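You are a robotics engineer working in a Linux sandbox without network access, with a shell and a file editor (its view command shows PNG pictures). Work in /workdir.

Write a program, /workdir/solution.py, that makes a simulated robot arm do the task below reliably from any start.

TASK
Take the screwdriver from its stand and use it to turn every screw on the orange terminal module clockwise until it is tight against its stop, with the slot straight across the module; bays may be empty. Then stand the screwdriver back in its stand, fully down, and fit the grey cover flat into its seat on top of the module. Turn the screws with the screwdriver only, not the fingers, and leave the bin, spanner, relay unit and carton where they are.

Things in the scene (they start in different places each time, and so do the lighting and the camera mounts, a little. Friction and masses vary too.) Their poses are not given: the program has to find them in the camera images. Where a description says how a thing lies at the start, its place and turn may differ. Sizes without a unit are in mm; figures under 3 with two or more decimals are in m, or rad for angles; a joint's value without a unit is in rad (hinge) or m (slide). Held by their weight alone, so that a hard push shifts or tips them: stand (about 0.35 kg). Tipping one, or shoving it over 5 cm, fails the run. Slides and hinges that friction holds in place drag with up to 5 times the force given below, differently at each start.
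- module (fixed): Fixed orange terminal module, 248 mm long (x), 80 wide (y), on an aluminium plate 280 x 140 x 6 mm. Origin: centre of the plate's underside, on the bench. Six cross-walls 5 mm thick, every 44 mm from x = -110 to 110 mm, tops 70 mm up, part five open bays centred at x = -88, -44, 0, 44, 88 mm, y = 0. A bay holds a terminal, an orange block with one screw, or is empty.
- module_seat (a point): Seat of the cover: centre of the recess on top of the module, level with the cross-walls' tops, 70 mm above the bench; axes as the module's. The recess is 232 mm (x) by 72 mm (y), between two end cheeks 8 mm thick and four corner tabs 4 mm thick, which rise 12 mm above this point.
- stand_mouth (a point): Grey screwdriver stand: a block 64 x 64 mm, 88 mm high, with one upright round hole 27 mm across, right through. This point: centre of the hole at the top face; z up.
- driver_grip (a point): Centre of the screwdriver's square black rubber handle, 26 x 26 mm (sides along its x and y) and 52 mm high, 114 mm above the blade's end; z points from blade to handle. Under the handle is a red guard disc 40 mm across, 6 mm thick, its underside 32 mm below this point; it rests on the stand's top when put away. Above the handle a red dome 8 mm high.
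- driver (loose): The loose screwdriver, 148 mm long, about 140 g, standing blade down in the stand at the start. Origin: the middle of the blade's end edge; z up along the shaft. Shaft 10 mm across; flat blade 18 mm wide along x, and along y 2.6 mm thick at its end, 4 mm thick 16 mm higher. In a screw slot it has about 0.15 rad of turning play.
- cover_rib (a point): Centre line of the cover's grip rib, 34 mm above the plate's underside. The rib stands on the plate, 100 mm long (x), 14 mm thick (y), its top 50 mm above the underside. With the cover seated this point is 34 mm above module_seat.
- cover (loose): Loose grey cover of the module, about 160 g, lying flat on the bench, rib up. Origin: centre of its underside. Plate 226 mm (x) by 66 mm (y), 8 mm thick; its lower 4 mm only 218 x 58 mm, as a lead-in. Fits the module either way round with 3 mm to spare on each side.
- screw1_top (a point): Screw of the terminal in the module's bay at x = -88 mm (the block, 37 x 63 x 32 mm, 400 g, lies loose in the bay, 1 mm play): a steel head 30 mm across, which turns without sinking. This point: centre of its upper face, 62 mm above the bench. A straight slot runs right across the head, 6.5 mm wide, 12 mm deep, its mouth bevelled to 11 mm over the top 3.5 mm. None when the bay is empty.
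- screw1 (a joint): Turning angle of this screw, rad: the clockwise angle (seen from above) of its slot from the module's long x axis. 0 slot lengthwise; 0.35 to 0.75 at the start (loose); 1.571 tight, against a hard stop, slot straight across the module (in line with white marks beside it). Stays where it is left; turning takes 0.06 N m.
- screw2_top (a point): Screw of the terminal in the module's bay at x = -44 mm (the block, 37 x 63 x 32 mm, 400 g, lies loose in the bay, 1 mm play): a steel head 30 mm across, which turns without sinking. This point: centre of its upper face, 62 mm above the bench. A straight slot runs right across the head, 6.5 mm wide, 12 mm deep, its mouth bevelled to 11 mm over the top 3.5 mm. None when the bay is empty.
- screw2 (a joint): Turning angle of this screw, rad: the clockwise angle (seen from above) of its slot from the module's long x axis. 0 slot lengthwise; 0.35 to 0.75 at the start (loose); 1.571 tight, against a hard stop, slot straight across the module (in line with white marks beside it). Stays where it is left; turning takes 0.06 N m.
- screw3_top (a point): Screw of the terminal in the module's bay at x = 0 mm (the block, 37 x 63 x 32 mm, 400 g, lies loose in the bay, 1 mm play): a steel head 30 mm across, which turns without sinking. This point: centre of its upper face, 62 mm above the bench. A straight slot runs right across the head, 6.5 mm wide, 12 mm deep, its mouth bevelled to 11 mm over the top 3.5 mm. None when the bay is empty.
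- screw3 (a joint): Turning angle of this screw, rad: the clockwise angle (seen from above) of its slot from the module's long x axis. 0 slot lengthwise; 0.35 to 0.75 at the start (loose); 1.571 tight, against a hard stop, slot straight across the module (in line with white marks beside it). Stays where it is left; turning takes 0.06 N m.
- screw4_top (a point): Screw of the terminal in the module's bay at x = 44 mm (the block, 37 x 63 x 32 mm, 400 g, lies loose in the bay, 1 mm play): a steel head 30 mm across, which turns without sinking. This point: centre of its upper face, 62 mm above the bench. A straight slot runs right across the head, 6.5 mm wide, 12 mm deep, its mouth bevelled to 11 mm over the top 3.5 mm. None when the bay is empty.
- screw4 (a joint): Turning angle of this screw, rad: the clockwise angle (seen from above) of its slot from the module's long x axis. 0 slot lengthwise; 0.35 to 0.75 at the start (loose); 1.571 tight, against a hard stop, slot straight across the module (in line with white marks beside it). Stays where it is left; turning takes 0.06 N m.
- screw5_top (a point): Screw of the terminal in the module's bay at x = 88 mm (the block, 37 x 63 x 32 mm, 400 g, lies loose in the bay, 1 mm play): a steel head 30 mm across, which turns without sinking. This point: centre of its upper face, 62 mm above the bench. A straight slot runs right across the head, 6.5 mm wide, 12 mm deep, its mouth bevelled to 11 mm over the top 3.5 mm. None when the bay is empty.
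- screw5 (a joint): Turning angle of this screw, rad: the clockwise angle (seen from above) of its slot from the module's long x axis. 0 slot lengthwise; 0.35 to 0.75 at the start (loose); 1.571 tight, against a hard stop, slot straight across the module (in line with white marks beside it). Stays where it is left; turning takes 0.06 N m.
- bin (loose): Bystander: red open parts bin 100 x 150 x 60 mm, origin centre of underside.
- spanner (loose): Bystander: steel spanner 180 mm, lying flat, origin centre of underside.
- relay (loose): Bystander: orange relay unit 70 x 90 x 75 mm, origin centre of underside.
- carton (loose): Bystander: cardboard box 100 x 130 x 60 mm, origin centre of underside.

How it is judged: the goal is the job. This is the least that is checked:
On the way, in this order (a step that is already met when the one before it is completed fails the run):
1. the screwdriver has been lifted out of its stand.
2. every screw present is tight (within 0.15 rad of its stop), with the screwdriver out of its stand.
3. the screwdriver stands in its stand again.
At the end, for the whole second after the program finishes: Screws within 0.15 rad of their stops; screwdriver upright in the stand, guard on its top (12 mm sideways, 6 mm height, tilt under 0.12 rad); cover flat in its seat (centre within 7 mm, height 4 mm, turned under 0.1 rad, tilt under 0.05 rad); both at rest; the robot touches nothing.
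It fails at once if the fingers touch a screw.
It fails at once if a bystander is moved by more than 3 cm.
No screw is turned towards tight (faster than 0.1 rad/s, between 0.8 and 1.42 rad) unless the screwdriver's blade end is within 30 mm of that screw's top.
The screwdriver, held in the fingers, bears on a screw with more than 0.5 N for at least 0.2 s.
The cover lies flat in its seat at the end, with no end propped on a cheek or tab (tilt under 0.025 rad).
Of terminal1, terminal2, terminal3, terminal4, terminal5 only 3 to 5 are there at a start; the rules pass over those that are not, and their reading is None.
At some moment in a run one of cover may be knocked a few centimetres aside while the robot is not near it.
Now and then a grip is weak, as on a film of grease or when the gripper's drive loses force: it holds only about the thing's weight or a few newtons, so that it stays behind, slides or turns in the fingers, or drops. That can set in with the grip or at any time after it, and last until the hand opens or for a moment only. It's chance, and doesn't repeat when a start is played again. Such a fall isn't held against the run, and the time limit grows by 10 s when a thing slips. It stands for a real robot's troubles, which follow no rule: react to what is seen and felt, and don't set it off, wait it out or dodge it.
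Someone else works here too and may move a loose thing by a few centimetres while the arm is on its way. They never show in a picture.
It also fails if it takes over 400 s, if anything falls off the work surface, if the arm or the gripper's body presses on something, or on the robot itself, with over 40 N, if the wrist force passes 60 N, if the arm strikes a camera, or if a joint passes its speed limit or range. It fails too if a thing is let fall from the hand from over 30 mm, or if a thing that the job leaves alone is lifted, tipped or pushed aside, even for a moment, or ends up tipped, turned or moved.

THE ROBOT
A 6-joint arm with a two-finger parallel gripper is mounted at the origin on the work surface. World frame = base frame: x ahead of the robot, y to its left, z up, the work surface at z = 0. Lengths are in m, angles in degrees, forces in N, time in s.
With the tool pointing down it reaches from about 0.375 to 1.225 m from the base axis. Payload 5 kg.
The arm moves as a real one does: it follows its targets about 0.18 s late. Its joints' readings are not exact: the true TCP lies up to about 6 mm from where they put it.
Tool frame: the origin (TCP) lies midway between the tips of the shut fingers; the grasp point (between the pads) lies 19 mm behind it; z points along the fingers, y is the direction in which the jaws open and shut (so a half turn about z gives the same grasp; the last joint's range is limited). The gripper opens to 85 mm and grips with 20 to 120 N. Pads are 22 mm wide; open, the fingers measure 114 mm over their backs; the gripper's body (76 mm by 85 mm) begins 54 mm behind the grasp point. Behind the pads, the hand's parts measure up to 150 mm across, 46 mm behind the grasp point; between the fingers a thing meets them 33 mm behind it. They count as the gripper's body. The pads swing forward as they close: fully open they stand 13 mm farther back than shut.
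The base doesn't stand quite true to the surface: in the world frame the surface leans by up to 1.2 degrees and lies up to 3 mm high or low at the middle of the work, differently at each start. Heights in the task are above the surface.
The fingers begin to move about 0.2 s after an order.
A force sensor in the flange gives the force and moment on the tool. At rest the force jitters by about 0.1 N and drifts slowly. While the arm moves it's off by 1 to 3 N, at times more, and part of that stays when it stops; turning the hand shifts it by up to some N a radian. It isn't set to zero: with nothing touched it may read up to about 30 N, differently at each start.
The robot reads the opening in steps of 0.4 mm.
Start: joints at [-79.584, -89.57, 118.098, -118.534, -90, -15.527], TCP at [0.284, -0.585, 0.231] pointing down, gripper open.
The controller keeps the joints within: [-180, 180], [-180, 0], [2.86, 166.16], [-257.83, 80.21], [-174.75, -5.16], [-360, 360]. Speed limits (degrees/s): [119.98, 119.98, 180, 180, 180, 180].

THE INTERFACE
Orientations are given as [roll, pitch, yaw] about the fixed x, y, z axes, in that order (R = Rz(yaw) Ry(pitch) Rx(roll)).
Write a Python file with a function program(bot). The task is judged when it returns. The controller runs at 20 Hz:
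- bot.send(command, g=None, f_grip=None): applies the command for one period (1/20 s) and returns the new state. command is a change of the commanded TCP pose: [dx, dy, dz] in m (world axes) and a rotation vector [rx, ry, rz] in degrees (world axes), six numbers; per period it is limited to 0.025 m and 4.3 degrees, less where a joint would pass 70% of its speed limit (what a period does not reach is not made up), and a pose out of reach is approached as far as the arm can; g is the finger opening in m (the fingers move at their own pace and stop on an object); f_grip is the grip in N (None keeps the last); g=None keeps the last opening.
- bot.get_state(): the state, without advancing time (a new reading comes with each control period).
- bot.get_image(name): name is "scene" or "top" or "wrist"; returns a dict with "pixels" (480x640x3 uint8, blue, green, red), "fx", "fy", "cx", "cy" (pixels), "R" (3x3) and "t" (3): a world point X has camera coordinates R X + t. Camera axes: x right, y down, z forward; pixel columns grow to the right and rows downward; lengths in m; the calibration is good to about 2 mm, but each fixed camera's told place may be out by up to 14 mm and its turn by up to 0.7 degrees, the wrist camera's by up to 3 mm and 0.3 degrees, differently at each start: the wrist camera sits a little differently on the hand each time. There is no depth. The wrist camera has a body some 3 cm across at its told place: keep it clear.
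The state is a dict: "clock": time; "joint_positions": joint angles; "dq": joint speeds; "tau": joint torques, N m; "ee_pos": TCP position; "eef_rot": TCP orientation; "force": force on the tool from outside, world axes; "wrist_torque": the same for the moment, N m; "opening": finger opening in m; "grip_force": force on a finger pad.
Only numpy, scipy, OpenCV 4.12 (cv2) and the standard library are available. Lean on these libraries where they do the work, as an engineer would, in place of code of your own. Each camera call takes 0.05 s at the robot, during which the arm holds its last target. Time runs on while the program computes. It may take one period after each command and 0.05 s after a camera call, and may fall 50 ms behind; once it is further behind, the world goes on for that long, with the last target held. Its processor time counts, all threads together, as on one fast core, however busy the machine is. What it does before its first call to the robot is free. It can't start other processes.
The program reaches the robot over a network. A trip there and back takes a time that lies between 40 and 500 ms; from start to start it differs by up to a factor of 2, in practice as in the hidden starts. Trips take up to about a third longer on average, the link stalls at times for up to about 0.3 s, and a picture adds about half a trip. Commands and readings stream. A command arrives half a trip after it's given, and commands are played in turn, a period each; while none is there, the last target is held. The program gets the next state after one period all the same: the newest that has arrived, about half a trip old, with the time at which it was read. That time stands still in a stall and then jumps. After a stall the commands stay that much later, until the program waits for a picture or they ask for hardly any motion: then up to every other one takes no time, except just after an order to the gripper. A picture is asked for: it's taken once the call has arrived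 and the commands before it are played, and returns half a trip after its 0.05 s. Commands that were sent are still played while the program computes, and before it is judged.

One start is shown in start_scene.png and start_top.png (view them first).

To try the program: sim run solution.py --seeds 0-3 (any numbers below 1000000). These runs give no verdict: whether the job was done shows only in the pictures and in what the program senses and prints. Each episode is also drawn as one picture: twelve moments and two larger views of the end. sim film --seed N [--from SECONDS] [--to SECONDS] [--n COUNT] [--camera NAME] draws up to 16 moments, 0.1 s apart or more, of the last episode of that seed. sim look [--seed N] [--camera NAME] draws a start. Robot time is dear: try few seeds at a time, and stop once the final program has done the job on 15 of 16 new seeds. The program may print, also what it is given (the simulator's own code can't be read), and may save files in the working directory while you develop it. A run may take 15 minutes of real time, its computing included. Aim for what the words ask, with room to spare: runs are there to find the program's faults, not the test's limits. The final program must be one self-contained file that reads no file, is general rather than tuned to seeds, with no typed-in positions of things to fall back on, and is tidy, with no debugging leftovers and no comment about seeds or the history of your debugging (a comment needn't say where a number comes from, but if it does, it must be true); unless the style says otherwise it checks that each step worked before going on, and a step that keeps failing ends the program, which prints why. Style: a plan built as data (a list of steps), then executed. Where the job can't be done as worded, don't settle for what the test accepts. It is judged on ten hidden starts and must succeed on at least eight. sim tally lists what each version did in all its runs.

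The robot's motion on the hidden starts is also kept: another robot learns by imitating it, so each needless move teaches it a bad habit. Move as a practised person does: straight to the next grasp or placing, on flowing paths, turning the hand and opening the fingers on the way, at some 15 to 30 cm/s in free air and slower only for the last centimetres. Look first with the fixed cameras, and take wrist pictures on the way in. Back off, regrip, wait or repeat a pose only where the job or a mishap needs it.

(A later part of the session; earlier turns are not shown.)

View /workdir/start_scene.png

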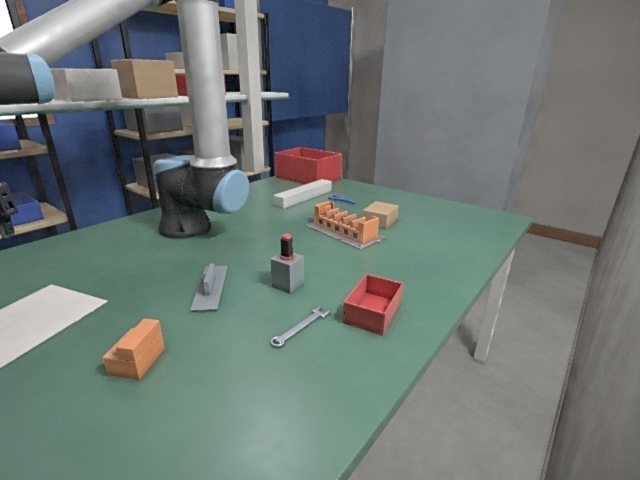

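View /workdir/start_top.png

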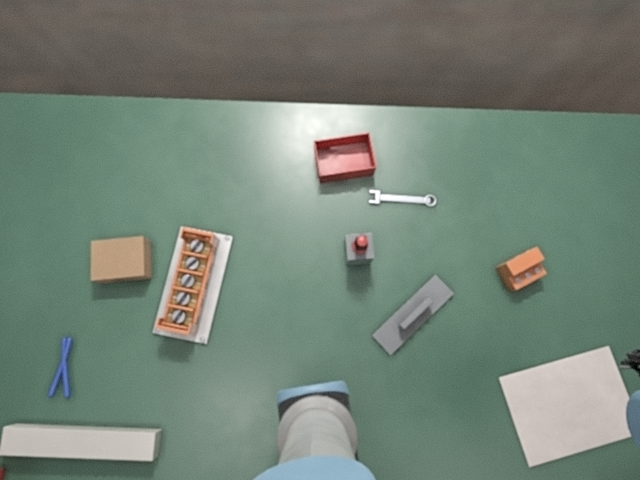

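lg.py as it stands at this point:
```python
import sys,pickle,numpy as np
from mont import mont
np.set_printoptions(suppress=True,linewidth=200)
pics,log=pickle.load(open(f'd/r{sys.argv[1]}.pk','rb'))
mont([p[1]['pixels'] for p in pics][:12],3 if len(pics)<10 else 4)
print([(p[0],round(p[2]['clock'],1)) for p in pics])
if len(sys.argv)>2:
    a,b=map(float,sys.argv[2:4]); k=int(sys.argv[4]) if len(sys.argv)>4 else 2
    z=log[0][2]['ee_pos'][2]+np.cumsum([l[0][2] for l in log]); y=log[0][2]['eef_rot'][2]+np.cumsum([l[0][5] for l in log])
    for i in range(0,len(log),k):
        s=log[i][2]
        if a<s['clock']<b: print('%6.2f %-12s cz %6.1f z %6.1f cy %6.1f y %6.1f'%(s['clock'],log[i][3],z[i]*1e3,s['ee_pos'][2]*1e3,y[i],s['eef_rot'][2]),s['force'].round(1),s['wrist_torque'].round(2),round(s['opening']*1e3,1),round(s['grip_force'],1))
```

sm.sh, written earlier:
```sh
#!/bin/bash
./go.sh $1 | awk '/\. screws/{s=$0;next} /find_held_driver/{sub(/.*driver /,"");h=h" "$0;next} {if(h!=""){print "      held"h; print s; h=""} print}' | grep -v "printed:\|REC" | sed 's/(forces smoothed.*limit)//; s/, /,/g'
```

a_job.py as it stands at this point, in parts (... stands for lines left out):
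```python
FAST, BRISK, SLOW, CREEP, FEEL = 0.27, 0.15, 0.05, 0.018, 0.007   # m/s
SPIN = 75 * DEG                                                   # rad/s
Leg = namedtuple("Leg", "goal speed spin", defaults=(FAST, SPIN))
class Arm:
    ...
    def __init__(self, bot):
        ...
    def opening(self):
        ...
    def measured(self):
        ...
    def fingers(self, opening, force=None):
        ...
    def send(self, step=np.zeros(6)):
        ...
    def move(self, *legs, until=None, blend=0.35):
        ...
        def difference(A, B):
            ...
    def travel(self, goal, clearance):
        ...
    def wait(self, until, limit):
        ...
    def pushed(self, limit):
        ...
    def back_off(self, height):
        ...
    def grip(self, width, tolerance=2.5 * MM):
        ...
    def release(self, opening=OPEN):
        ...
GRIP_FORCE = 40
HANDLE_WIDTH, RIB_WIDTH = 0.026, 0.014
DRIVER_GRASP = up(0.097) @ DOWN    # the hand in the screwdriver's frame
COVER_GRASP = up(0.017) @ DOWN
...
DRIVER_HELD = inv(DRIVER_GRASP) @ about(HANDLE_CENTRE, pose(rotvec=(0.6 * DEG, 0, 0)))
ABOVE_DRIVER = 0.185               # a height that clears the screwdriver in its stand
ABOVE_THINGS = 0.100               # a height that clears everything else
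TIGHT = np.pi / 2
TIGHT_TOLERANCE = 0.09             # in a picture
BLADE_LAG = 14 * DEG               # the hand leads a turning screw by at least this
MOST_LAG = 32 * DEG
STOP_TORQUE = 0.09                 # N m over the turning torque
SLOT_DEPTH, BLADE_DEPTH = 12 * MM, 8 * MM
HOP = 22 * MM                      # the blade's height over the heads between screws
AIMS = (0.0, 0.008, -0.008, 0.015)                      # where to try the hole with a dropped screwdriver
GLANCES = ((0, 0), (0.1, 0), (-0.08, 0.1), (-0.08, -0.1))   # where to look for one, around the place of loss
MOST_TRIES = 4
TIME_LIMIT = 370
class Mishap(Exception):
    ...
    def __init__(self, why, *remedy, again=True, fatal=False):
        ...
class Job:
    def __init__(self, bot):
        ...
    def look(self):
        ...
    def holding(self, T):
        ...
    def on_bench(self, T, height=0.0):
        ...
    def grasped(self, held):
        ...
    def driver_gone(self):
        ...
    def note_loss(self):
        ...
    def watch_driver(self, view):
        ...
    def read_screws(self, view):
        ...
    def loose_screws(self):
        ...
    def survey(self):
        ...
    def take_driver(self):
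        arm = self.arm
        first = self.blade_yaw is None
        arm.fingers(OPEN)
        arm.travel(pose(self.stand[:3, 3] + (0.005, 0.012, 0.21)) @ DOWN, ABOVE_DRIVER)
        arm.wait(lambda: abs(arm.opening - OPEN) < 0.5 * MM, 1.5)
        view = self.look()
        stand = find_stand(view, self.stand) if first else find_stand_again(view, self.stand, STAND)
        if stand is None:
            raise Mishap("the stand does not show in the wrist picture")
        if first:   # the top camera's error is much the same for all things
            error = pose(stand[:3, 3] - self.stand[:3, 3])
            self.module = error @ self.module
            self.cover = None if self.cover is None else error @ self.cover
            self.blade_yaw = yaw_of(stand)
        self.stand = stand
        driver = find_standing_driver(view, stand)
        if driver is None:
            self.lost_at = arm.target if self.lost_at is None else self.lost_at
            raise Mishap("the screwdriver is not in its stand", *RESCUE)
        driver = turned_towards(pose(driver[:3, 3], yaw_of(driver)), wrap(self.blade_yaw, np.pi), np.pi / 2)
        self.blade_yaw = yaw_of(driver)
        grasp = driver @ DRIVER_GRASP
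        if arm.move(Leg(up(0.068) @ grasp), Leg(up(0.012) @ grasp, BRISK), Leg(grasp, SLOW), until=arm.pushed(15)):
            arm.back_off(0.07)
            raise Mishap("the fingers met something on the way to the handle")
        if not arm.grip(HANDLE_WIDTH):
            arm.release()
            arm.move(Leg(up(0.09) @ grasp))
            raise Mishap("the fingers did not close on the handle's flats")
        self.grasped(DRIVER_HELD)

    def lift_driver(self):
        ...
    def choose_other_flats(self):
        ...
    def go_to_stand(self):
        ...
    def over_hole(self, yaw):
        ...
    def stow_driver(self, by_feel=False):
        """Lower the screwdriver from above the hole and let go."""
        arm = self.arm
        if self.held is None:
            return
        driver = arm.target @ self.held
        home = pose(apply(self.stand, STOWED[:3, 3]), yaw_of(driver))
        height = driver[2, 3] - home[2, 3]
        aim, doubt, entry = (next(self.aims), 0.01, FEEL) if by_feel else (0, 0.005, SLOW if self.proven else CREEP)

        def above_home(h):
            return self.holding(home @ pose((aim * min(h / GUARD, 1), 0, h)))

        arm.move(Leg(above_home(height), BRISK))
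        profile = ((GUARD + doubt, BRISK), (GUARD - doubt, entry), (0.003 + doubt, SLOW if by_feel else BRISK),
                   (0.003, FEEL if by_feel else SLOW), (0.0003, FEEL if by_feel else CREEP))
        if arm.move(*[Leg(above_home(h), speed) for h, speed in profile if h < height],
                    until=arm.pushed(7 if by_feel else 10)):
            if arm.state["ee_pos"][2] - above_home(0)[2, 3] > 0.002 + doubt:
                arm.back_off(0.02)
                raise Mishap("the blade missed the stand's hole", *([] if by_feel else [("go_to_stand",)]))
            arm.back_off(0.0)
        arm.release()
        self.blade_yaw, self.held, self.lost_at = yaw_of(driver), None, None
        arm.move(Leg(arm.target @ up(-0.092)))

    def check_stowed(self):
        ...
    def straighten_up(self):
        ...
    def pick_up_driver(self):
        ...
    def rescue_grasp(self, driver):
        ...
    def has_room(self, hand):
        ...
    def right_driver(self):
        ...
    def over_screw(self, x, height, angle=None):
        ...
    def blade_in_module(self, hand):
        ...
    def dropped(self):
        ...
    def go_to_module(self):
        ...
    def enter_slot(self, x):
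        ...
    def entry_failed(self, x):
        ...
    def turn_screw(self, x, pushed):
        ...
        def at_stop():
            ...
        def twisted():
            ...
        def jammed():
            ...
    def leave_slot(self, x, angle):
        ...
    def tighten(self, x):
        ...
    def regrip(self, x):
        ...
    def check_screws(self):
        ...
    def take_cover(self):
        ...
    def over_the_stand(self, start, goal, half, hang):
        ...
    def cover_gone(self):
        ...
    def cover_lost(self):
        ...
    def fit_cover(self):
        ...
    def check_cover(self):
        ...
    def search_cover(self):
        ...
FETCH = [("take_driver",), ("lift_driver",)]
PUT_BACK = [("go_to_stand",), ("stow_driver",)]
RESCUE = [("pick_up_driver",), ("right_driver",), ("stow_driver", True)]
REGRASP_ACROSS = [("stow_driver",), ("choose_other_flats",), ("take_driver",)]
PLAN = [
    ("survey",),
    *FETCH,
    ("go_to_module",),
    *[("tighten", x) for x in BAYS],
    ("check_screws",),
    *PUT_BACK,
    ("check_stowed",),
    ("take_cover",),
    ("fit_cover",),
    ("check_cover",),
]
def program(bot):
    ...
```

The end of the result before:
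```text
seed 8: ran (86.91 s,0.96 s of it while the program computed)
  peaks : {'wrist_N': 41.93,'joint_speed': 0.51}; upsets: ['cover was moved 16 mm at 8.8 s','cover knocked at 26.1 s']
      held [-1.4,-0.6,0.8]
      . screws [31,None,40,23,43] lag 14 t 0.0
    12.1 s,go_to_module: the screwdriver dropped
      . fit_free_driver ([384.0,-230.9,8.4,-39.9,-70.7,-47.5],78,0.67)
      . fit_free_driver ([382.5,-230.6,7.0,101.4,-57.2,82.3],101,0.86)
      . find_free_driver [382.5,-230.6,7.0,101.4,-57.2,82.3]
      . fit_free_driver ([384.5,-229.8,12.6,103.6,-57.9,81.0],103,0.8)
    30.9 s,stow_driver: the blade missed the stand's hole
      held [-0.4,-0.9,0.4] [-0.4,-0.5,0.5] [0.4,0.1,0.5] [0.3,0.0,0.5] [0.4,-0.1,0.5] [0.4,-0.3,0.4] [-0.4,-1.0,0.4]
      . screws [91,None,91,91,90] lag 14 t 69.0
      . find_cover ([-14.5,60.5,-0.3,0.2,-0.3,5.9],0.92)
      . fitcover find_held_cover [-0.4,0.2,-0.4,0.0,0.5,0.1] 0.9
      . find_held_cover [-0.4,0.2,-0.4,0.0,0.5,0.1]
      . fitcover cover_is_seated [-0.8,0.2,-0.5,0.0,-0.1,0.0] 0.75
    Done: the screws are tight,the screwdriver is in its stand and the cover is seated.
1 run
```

```bash
cd /workdir && python3 lg.py 8 24 42 5 | head -90; sim film --seed 8 --from 16 --to 42 --n 12
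```

```text
[('top:program', 0.4), ('wrist:take_driver', 3.6), ('wrist:lift_driver', 6.8), ('wrist:pick_up_driver', 14.5), ('wrist:pick_up_driver', 15.8), ('wrist:pick_up_driver', 19.3), ('wrist:take_driver', 40.8), ('wrist:lift_driver', 43.9), ('wrist:go_to_module', 46.3), ('wrist:leave_slot', 51.9), ('wrist:leave_slot', 57.6), ('wrist:leave_slot', 63.6), ('wrist:leave_slot', 69.0), ('wrist:go_to_stand', 71.5), ('wrist:check_stowed', 74.7), ('wrist:take_cover', 76.4), ('wrist:fit_cover', 82.2), ('wrist:check_cover', 85.4)]
 24.09 grip         cz    4.6 z    4.8 cy  117.8 y  120.0 [12.  10.3 15. ] [ 0.29 -0.85 -0.38] 26.7 5.5
 24.34 pick_up_driver cz   11.6 z    4.8 cy  117.8 y  120.0 [10.6  9.9 16.2] [ 0.4  -0.37 -0.09] 25.1 45.4
 24.60 pick_up_driver cz   39.8 z    4.9 cy  117.8 y  120.0 [10.4 10.5 14.6] [ 0.26 -0.47 -0.11] 25.1 45.0
 24.85 pick_up_driver cz   69.1 z   13.1 cy  117.8 y  120.0 [ 7.8 11.1  3.7] [-1.31 -0.89  0.11] 25.1 40.8
 25.09 pick_up_driver cz   82.9 z   38.1 cy  117.8 y  120.0 [10.3 10.8  3.4] [-1.32 -0.89  0.11] 25.1 40.8
 25.33 right_driver cz   99.1 z   65.7 cy  117.8 y  120.0 [ 9.9 10.7  3.7] [-1.32 -0.89  0.1 ] 25.1 40.8
 25.59 right_driver cz  163.8 z   81.3 cy  117.8 y  120.0 [9.  9.9 3.7] [-1.34 -0.9   0.1 ] 25.1 40.8
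 25.82 right_driver cz  206.7 z   98.1 cy  110.4 y  120.0 [9.9 8.9 3.3] [-1.44 -0.97  0.13] 25.1 40.8
 26.06 right_driver cz  221.9 z  151.1 cy   94.7 y  119.9 [10.2 10.9  5.1] [-1.34 -0.89  0.11] 25.1 40.8
 26.32 right_driver cz  236.9 z  199.8 cy   78.9 y  112.3 [ 8.9 10.3  4.3] [-1.29 -0.71  0.14] 25.1 40.8
 26.58 right_driver cz  251.8 z  214.8 cy   63.1 y  101.1 [9.7 9.5 1.1] [-1.25 -0.51  0.11] 25.1 40.8
 26.84 right_driver cz  257.8 z  229.1 cy   49.0 y   85.8 [11.6  8.3  2.5] [-0.89 -0.21  0.06] 25.1 40.7
 27.08 right_driver cz  253.4 z  243.4 cy   36.8 y   71.1 [11.3  5.   2.8] [-0.51 -0.01  0.03] 25.1 40.7
 27.32 right_driver cz  248.9 z  254.8 cy   24.7 y   57.1 [12.   6.8  2.1] [-0.08  0.1  -0.02] 25.1 40.7
 27.59 right_driver cz  244.4 z  254.9 cy   12.5 y   43.3 [9.8 3.3 0.9] [ 0.13 -0.45 -0.05] 25.1 40.7
 27.82 right_driver cz  238.7 z  251.1 cy    0.6 y   33.5 [12.4  3.4 -0.3] [ 0.17 -0.95 -0.06] 25.1 40.7
 28.09 right_driver cz  219.2 z  246.1 cy   -3.5 y   21.1 [ 9.1 -0.1 -1.1] [ 0.06 -1.53 -0.08] 25.1 40.8
 28.33 stow_driver  cz  214.4 z  241.5 cy   -3.4 y    7.5 [ 8.1 -0.7 -2.4] [-0.14 -1.91 -0.09] 25.1 40.8
 28.60 stow_driver  cz  201.5 z  226.3 cy   -3.4 y   -7.9 [ 7.3 -0.7 -1.9] [-0.39 -2.24 -0.07] 25.1 40.8
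 28.83 stow_driver  cz  199.7 z  218.2 cy   -3.4 y  -10.7 [ 6.3 -0.7 -0.7] [-0.41 -2.12 -0.06] 25.1 40.8
 29.09 stow_driver  cz  198.0 z  206.0 cy   -3.4 y  -10.9 [ 6.4 -0.5 -2.4] [-0.42 -2.19 -0.06] 25.1 40.8
 29.32 stow_driver  cz  196.2 z  201.0 cy   -3.4 y  -11.0 [ 6.5 -0.6 -1.5] [-0.42 -2.15 -0.06] 25.1 40.8
 29.59 stow_driver  cz  194.5 z  198.8 cy   -3.4 y  -11.0 [ 6.6 -0.8 -1.7] [-0.41 -2.13 -0.05] 25.1 40.8
 29.83 stow_driver  cz  192.7 z  197.1 cy   -3.4 y  -11.0 [ 6.5 -1.3 -1.6] [-0.41 -2.12 -0.07] 25.1 40.8
 30.08 stow_driver  cz  191.0 z  195.3 cy   -3.4 y  -11.0 [ 6.  -1.3 -0.7] [-0.4  -2.13 -0.06] 25.1 40.8
 30.35 stow_driver  cz  189.2 z  193.5 cy   -3.4 y  -11.0 [ 6.9 -0.7 -0.8] [-0.41 -2.12 -0.07] 25.1 40.8
 30.58 stow_driver  cz  187.5 z  192.3 cy   -3.4 y  -11.0 [ 8.4 -0.6  9.3] [ 0.1   0.49 -0.11] 25.1 41.4
 30.82 back_off     cz  213.0 z  191.2 cy   -3.4 y  -11.0 [ 8.7 -0.7 20.8] [ 0.71  3.47 -0.15] 25.1 42.2
 31.10 stow_driver  cz  214.2 z  190.1 cy   -3.4 y  -11.0 [10.3 -0.7 33.7] [ 1.33  6.55 -0.22] 25.1 43.0
 31.33 stow_driver  cz  214.0 z  200.3 cy   -3.4 y  -11.0 [ 7.7 -2.3 -2.9] [-0.44 -2.15 -0.08] 25.1 40.8
 31.55 stow_driver  cz  202.9 z  212.6 cy   -3.4 y  -11.0 [ 7.3 -0.9 -2. ] [-0.42 -2.07 -0.06] 25.1 40.8
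 31.85 stow_driver  cz  200.2 z  213.8 cy   -3.4 y  -11.0 [ 6.1 -0.8 -2. ] [-0.41 -2.11 -0.06] 25.1 40.8
 32.09 stow_driver  cz  198.5 z  206.2 cy   -3.4 y  -11.0 [ 6.2 -0.4 -1.6] [-0.42 -2.16 -0.07] 25.1 40.8
 32.33 stow_driver  cz  196.7 z  201.0 cy   -3.4 y  -11.0 [ 7.1 -0.4 -1.1] [-0.42 -2.14 -0.07] 25.1 40.8
 32.58 stow_driver  cz  195.0 z  199.0 cy   -3.4 y  -11.0 [ 6.1 -0.8 -2.2] [-0.41 -2.15 -0.05] 25.1 40.8
 32.83 stow_driver  cz  193.2 z  197.2 cy   -3.4 y  -11.0 [ 6.6 -1.8 -1.4] [-0.4  -2.13 -0.06] 25.1 40.8
 33.08 stow_driver  cz  191.5 z  195.5 cy   -3.4 y  -11.0 [ 6.5 -0.5 -1.6] [-0.42 -2.13 -0.06] 25.1 40.8
 33.33 stow_driver  cz  189.7 z  193.7 cy   -3.4 y  -11.0 [ 6.4 -0.6 -1.5] [-0.41 -2.13 -0.06] 25.1 40.8
 33.60 stow_driver  cz  188.0 z  191.9 cy   -3.4 y  -11.0 [ 6.5 -0.9 -1.1] [-0.4  -2.14 -0.06] 25.1 40.8
 33.84 stow_driver  cz  186.2 z  190.2 cy   -3.4 y  -11.0 [ 7.  -1.  -1.3] [-0.41 -2.12 -0.07] 25.1 40.8
 34.08 stow_driver  cz  184.5 z  188.5 cy   -3.4 y  -11.0 [ 6.9 -0.9 -1.3] [-0.42 -2.13 -0.07] 25.1 40.8
 34.35 stow_driver  cz  182.2 z  186.6 cy   -3.4 y  -11.0 [ 7.1 -0.5 -0.8] [-0.41 -2.13 -0.06] 25.1 40.8
 34.59 stow_driver  cz  172.0 z  185.0 cy   -3.4 y  -11.0 [ 6.7 -0.1 -0.8] [-0.42 -2.13 -0.07] 25.1 40.8
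 34.84 stow_driver  cz  159.5 z  182.8 cy   -3.4 y  -11.0 [ 6.8 -0.3 -0.8] [-0.41 -2.11 -0.07] 25.1 40.8
 35.08 stow_driver  cz  147.1 z  175.8 cy   -3.4 y  -11.0 [ 7.2 -0.6 -1. ] [-0.4  -2.1  -0.07] 25.1 40.8
 35.34 stow_driver  cz  134.7 z  163.1 cy   -3.4 y  -11.0 [ 4.9 -0.2 -0.9] [-0.42 -2.14 -0.06] 25.1 40.8
 35.60 stow_driver  cz  124.1 z  150.2 cy   -3.4 y  -11.0 [ 7.1 -1.2 -1.8] [-0.42 -2.14 -0.06] 25.1 40.8
 35.83 stow_driver  cz  121.6 z  139.0 cy   -3.4 y  -11.0 [ 8.3 -1.1 -1.2] [-0.41 -2.12 -0.06] 25.1 40.8
 36.08 stow_driver  cz  119.8 z  127.2 cy   -3.4 y  -11.0 [ 8.2 -1.  -0.9] [-0.43 -2.29 -0.08] 25.1 40.9
 36.32 stow_driver  cz  118.1 z  122.5 cy   -3.4 y  -11.0 [ 7.4 -1.2 -1.1] [-0.44 -2.28 -0.07] 25.1 40.9
 36.59 stow_driver  cz  116.3 z  120.3 cy   -3.4 y  -11.0 [ 7.2 -0.9 -1.8] [-0.43 -2.27 -0.07] 25.1 40.9
 36.84 stow_driver  cz  114.6 z  118.5 cy   -3.4 y  -11.0 [ 6.9 -1.5 -1. ] [-0.42 -2.27 -0.07] 25.1 40.9
 37.09 stow_driver  cz  112.9 z  116.8 cy   -3.4 y  -11.0 [ 7.  -1.2 -0.9] [-0.43 -2.28 -0.07] 25.1 40.9
 37.34 stow_driver  cz  111.2 z  115.1 cy   -3.4 y  -11.0 [ 7.5 -1.1 -1.6] [-0.43 -2.27 -0.07] 25.1 40.9
 37.59 stow_driver  cz  110.8 z  113.6 cy   -3.4 y  -11.0 [ 7.2 -1.7  9. ] [ 0.09  0.23 -0.15] 25.1 41.3
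 37.85 release      cz  110.8 z  113.1 cy   -3.4 y  -11.0 [ 4.9  0.4 33.8] [ 1.34  6.26 -0.4 ] 25.1 42.3
 38.09 release      cz  110.8 z  112.9 cy   -3.4 y  -11.0 [ 4.   1.3 42.4] [ 1.78  8.29 -0.48] 25.1 42.6
 38.34 stow_driver  cz  117.6 z  110.8 cy   -3.4 y  -11.0 [ 6.3 -0.7  0.3] [-0.34 -1.75 -0.07] 49.9 0.0
 38.58 stow_driver  cz  143.5 z  110.8 cy   -3.4 y  -11.0 [ 6.6 -0.8  0.1] [-0.34 -1.76 -0.06] 49.9 0.0
 38.83 travel       cz  150.2 z  117.3 cy   -3.4 y  -10.9 [ 6.2 -0.8 -0.3] [-0.35 -1.76 -0.06] 49.9 0.0
 39.09 travel       cz  180.1 z  140.2 cy   -3.0 y  -11.0 [ 8.5 -1.6  0.5] [-0.35 -1.75 -0.06] 49.9 0.0
 39.33 travel       cz  191.1 z  149.8 cy   -0.4 y  -11.0 [ 7.   0.1 -0.9] [-0.38 -1.85 -0.07] 49.9 0.0
 39.59 travel       cz  196.7 z  175.1 cy    2.4 y   -9.9 [ 7.5 -1.7  0.3] [-0.36 -1.76 -0.04] 49.9 0.0
 39.80 travel       cz  202.3 z  188.0 cy    5.1 y   -7.1 [ 6.4 -0.6  0.7] [-0.25 -1.47 -0.07] 49.9 0.0
 40.07 travel       cz  204.8 z  195.1 cy    6.3 y   -4.2 [11.5 -0.6  1.3] [-0.11 -0.93 -0.09] 49.9 0.0
 40.96 take_driver  cz  189.5 z  204.8 cy    2.3 y   -0.0 [ 8.4 -0.2  4. ] [ 0.04  0.07 -0.08] 49.9 0.0
 41.19 take_driver  cz  143.5 z  204.5 cy   -4.1 y   -0.1 [7.7 0.8 4.8] [ 0.06  0.06 -0.07] 49.9 0.0
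 41.45 take_driver  cz  110.4 z  185.3 cy   -4.1 y   -4.9 [7.6 1.9 6.7] [ 0.05  0.07 -0.07] 49.9 0.0
 41.67 take_driver  cz   98.5 z  148.9 cy   -4.1 y   -9.6 [7.9 1.  6.7] [ 0.04  0.08 -0.09] 49.9 0.0
 41.95 grip         cz   97.8 z  112.6 cy   -4.1 y  -10.4 [ 7.1 -1.5  5.4] [ 0.07  0.08 -0.07] 49.9 0.0
picture: /workdir/pics/part_2_8.png
```

```bash
cd /workdir && python3 - <<'E'
s=open('a_job.py').read()
a=s.index("        aim, doubt, entry = (next"); b=s.index("        arm.release()\n        self.blade_yaw, self.held")
s=s[:a]+'''        if by_feel:   # after a rescue its place in the hand is known to some millimetres only
            aim, profile = next(self.aims), ((GUARD + 0.01, BRISK), (GUARD - 0.01, FEEL), (0.015, SLOW), (0.005, FEEL))
        else:
            aim, profile = 0.0, ((GUARD + 0.005, BRISK), (GUARD - 0.004, SLOW if self.proven else CREEP),
                                 (0.008, BRISK), (0.003, SLOW), (0.0003, CREEP))

        def above_home(h):
            return self.holding(home @ pose((aim * min(h / GUARD, 1), 0, h)))

        arm.move(Leg(above_home(height), BRISK))
        if arm.move(*[Leg(above_home(h), speed) for h, speed in profile if h < height],
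                    until=arm.pushed(6 if by_feel else 10)):
            if arm.state["ee_pos"][2] - above_home(profile[-1][0])[2, 3] > 6 * MM:
                arm.back_off(0.02)
                raise Mishap("the blade missed the stand's hole", *([] if by_feel else [("go_to_stand",)]))
            arm.back_off(0.0)
'''+s[b:]
open('a_job.py','w').write(s)
E
cat > inj4.py <<'E'

# fault injection: let go of the cover on the way
_fc=Job.fit_cover; _n=[0]
def fc(s):
    _n[0]+=1
    if _n[0]==1:
        a=s.arm; om=a.send; k=[0]; d0=norm((a.target-s.module)[:2,3]); share=0.75 if int(s.stand[0,3]*1e3)%2 else 0.25
        print('share',share)
        def send(step=np.zeros(6)):
            if k[0] or norm((a.target-s.module)[:2,3])<share*d0: k[0]+=1
            if k[0]==1: a.order={"g":.024}
            if k[0]==6: a.order={"g":0.0}
            om(step)
        a.send=send
    return _fc(s)
Job.fit_cover=fc
E
EXTRA=inj4.py ./sm.sh 12-13
```

```text
seed 12: ran (84.03 s,2.61 s of it while the program computed)
  peaks : {'wrist_N': 9.54,'joint_speed': 0.4}; upsets: ['cover knocked at 10.5 s']
      held [2.3,-1.4,-1.3] [-1.4,-0.2,0.9] [-1.2,1.1,1.2] [-1.2,1.4,1.2] [-0.5,0.6,0.8] [-1.2,1.4,1.3]
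      . screws [90,91,None,90,None] lag 20 t 28.1
      . find_cover ([-10.2,32.6,-1.1,-0.1,0.3,-0.5],0.81)
    share 0.25
    38.5 s,fit_cover: the cover left the fingers
      . find_cover ([0.2,0.4,-1.0,0.5,0.2,-0.0],0.85)
      . fitcover find_held_cover [0.3,-0.3,-1.0,0.1,-0.1,-0.1] 0.0
      . fitcover find_held_cover [-0.5,-1.0,3.5,-0.1,1.7,0.7] 0.0
      . find_held_cover None
    45.3 s,fit_cover: the cover left the fingers
      . find_cover ([16.9,-13.5,-9.3,-0.0,-0.2,-7.4],0.0)
      . find_cover ([-6.9,2.5,8.2,0.2,-1.0,-8.0],0.0)
      . find_cover ([22.1,-74.0,1.0,0.2,0.1,-1.7],0.0)
    54.1 s,take_cover: the cover does not show in the wrist picture
      . find_cover ([-0.4,-33.0,-31.6,-0.3,0.1,-7.9],0.43)
      . find_cover ([10.0,-40.3,7.1,-1.5,-0.2,-8.0],0.41)
      . find_cover ([21.9,-74.0,1.6,0.1,0.0,-1.6],0.0)
    63.4 s,take_cover: the cover does not show in the wrist picture
      . find_cover ([-1.2,-32.9,-32.1,-0.3,0.1,-8.0],0.4)
      . find_cover ([10.0,-40.3,7.2,-1.4,0.2,-8.0],0.41)
      . find_cover ([22.1,-73.9,1.2,0.2,0.1,-1.7],0.0)
    73.0 s,take_cover: the cover does not show in the wrist picture
      . find_cover ([-0.3,-33.1,-32.3,-0.3,0.1,-8.0],0.46)
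      . find_cover ([9.9,-40.2,7.8,-1.4,0.6,-8.0],0.41)
      . find_cover ([22.1,-74.0,1.0,0.1,0.1,-1.7],0.0)
    82.4 s,take_cover: the cover does not show in the wrist picture
    Giving up at take_cover after 4 tries: the cover does not show in the wrist picture.
seed 13: ran (58.51 s,1.21 s of it while the program computed)
  peaks : {'wrist_N': 3.91,'joint_speed': 0.4}; upsets: ['cover was moved 32 mm at 3.8 s']
      held [-2.0,-1.3,0.7] [-0.2,-0.8,-0.1] [-0.1,-0.2,0.1] [-0.1,-0.0,0.1] [-0.9,-0.1,0.4] [-0.8,1.1,0.7] [-0.8,-0.1,0.3]
      . screws [None,85,86,89,90] lag 14 t 31.5
      . find_cover ([36.9,6.7,-3.3,0.0,0.2,-0.4],0.8)
    share 0.75
    43.5 s,fit_cover: the cover left the fingers
      . find_cover ([-28.0,2.4,-1.2,-0.1,-0.2,9.5],0.93)
      . find_cover ([-27.7,-4.2,-38.6,-4.3,0.1,9.6],0.63)
      . find_cover ([-0.7,-0.5,-0.3,0.0,0.2,0.0],0.86)
      . fitcover find_held_cover [-0.2,0.4,0.4,0.2,0.1,0.0] 0.92
      . find_held_cover [-0.2,0.4,0.4,0.2,0.1,0.0]
      . fitcover cover_is_seated [-0.5,0.5,-0.2,0.0,-0.0,0.1] 0.79
    Done: the screws are tight,the screwdriver is in its stand and the cover is seated.
2 run
```

```bash
cd /workdir && python3 lg.py 12 35 46 4 | cut -c1-400; sim film --seed 12 --from 36 --to 47 --n 12
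```

View /workdir/m.png

```text
[('top:program', 0.4), ('wrist:take_driver', 4.3), ('wrist:lift_driver', 7.7), ('wrist:go_to_module', 9.5), ('wrist:leave_slot', 15.5), ('wrist:leave_slot', 21.6), ('wrist:leave_slot', 28.1), ('wrist:go_to_stand', 29.8), ('wrist:check_stowed', 33.3), ('wrist:take_cover', 35.1), ('wrist:take_cover', 39.9), ('wrist:fit_cover', 45.3), ('wrist:search_cover', 47.0), ('top:program', 50.4), ('wrist:take_
 35.31 take_cover   cz  100.0 z  103.4 cy  -42.0 y  -42.0 [ 2.6  5.4 -1.8] [-0.28  0.22  0.13] 49.9 0.0
 35.48 take_cover   cz   79.7 z  103.4 cy  -42.2 y  -42.0 [ 2.6  5.5 -2. ] [-0.28  0.23  0.12] 49.9 0.0
 35.70 take_cover   cz   56.4 z  103.1 cy  -42.4 y  -42.0 [ 2.5  5.7 -1. ] [-0.3   0.21  0.13] 49.9 0.0
 35.91 take_cover   cz   35.7 z   95.4 cy  -42.5 y  -42.1 [ 2.1  6.  -2.4] [-0.4   0.23  0.17] 62.1 0.0
 36.11 take_cover   cz   18.2 z   75.2 cy  -42.5 y  -42.3 [ 3.2  5.3 -1.8] [-0.3   0.17  0.17] 62.1 0.0
 36.30 take_cover   cz   10.0 z   53.8 cy  -42.5 y  -42.4 [ 3.5  6.2 -2.1] [-0.25  0.17  0.16] 62.1 0.0
 36.33 take_cover   cz    9.2 z   50.2 cy  -42.5 y  -42.4 [ 2.7  8.6 -3. ] [-0.3   0.2   0.18] 62.1 0.0
 36.65 grip         cz    9.2 z   21.5 cy  -42.5 y  -42.5 [ 2.5  6.8 -1.6] [-0.29  0.19  0.16] 62.1 0.0
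 36.91 grip         cz    9.2 z   14.1 cy  -42.5 y  -42.5 [ 2.8  5.9 -1.6] [-0.31  0.2   0.16] 62.1 0.0
 37.08 grip         cz    9.2 z   10.3 cy  -42.5 y  -42.5 [ 2.5  6.4 -0.3] [-0.29  0.14  0.16] 62.1 0.0
 37.31 grip         cz    9.2 z    9.3 cy  -42.5 y  -42.5 [ 2.7  6.1 -0.8] [-0.29  0.16  0.16] 46.5 0.0
 37.48 grip         cz    9.2 z    9.2 cy  -42.5 y  -42.5 [ 2.3  6.4 -0.7] [-0.28  0.16  0.15] 21.3 0.0
 37.69 move         cz   10.9 z    9.3 cy  -42.5 y  -42.5 [2.3 6.2 2.4] [-0.34  0.34  0.16] 13.3 41.5
 37.91 move         cz   43.2 z    9.3 cy  -42.5 y  -42.5 [ 3.3  6.4 -0.1] [-0.32  0.11  0.15] 13.7 8.6
 38.06 move         cz   96.5 z    9.3 cy  -42.4 y  -42.5 [ 2.5  6.3 -0.4] [-0.32  0.09  0.15] 13.7 8.6
 38.30 move         cz  144.7 z   16.1 cy  -40.8 y  -42.5 [ 0.6  7.3 -4.3] [-0.27  0.12  0.19] 13.7 6.6
 38.51 move         cz  187.2 z   54.3 cy  -38.0 y  -42.5 [ 2.7  6.7 -1.6] [-0.36  0.26  0.17] 7.2 0.0
 38.71 move         cz  172.9 z  104.9 cy  -38.8 y  -42.1 [ 2.8  7.7 -2.4] [-0.27  0.25  0.19] 0.0 0.0
 38.90 move         cz  128.0 z  150.2 cy  -41.2 y  -40.3 [ 0.6  5.9 -2.3] [-0.28  0.21  0.16] 0.0 0.0
 39.10 move         cz  103.9 z  181.2 cy  -42.5 y  -38.4 [ 2.3  5.8 -0.2] [-0.5   0.17  0.17] 0.0 0.0
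 40.04 move         cz  102.0 z  103.5 cy  -42.5 y  -42.5 [ 2.6  6.  -1.8] [-0.29  0.19  0.15] 49.9 0.0
 40.25 move         cz   81.3 z  103.5 cy  -42.5 y  -42.5 [ 2.   6.2 -1.3] [-0.3   0.18  0.16] 49.9 0.0
 40.45 move         cz   53.7 z  103.4 cy  -42.5 y  -42.5 [ 2.1  5.5 -1.8] [-0.29  0.18  0.15] 49.9 0.0
 40.65 move         cz   32.6 z   98.4 cy  -42.5 y  -42.5 [2.  6.2 0.3] [-0.33  0.13  0.19] 62.1 0.0
 40.84 move         cz   16.4 z   77.6 cy  -42.5 y  -42.5 [ 2.5  7.1 -1.6] [-0.35  0.19  0.19] 62.1 0.0
 41.03 move         cz    9.7 z   54.0 cy  -42.5 y  -42.5 [ 3.2  6.8 -1. ] [-0.3   0.24  0.16] 62.1 0.0
 41.20 wait         cz    9.3 z   37.4 cy  -42.5 y  -42.5 [ 3.3  5.7 -2.5] [-0.33  0.24  0.16] 62.1 0.0
 41.44 wait         cz    9.3 z   17.8 cy  -42.5 y  -42.5 [ 1.9  7.  -2.1] [-0.37  0.23  0.19] 62.1 0.0
 41.61 wait         cz    9.3 z   11.3 cy  -42.5 y  -42.5 [ 1.5  6.4 -1.5] [-0.34  0.18  0.17] 62.1 0.0
 41.83 wait         cz    9.3 z    9.5 cy  -42.5 y  -42.5 [ 1.6  6.1 -0.9] [-0.32  0.15  0.17] 54.9 0.0
 42.05 wait         cz    9.3 z    9.3 cy  -42.5 y  -42.5 [ 1.7  6.4 -1.1] [-0.33  0.15  0.18] 22.5 0.0
 42.25 move         cz   11.0 z    9.6 cy  -42.5 y  -42.5 [-0.9  6.2  6. ] [-0.65  0.86  0.17] 13.7 38.9
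 42.45 move         cz   43.3 z    9.6 cy  -42.5 y  -42.5 [-0.8  6.3  6.1] [-0.65  0.87  0.17] 13.7 38.9
 42.64 move         cz   96.6 z    9.6 cy  -42.4 y  -42.5 [0.2 6.2 4. ] [-0.65  0.63  0.17] 13.7 38.8
 42.80 move         cz  144.8 z   12.7 cy  -40.8 y  -42.5 [ 1.8  5.5 -5. ] [-0.33  0.2   0.16] 13.7 38.9
 43.05 move         cz  187.3 z   53.4 cy  -38.0 y  -42.5 [ 3.3  4.2 -3.1] [-0.31  0.19  0.15] 13.7 38.9
 43.24 move         cz  202.0 z   99.0 cy  -33.9 y  -42.2 [ 3.4  7.1 -2.8] [-0.23  0.28  0.18] 13.7 38.9
 43.44 move         cz  202.0 z  146.3 cy  -29.2 y  -40.5 [ 1.8  5.8 -3.5] [-0.31  0.26  0.16] 13.7 38.9
 43.65 move         cz  202.0 z  186.9 cy  -24.4 y  -37.5 [ 1.9  7.1 -1. ] [-0.21  0.22  0.13] 13.7 38.9
 43.85 move         cz  201.9 z  200.1 cy  -19.7 y  -33.4 [ 2.3  5.2 -3.7] [-0.33  0.2   0.15] 13.7 38.9
 44.05 move         cz  189.3 z  201.7 cy  -15.3 y  -28.7 [ 1.8  4.4 -3.4] [-0.34  0.21  0.1 ] 13.7 38.9
 44.26 move         cz  156.0 z  201.8 cy  -11.6 y  -23.9 [ 4.   5.4 -3.2] [-0.31  0.24  0.06] 13.7 38.9
 44.44 move         cz  125.9 z  200.9 cy   -8.4 y  -19.7 [ 4.   5.4 -4.1] [-0.35  0.18  0.07] 13.7 38.9
 44.62 move         cz  120.0 z  189.3 cy   -7.8 y  -15.9 [ 2.6  4.6 -1.6] [-0.39  0.21  0.03] 13.7 38.9
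 45.53 move         cz  136.2 z  120.0 cy   -7.1 y   -7.8 [ 2.8  6.1 -1.3] [-0.29  0.18  0.01] 0.0 0.0
 45.75 move         cz  187.5 z  120.0 cy   -4.9 y   -7.8 [ 2.5  5.8 -1.6] [-0.29  0.18  0.02] 0.0 0.0
 45.95 move         cz  241.5 z  120.8 cy   -2.5 y   -7.8 [ 2.2  5.6 -2.1] [-0.28  0.16  0.03] 0.0 0.0
picture: /workdir/pics/part_3_12.png
```

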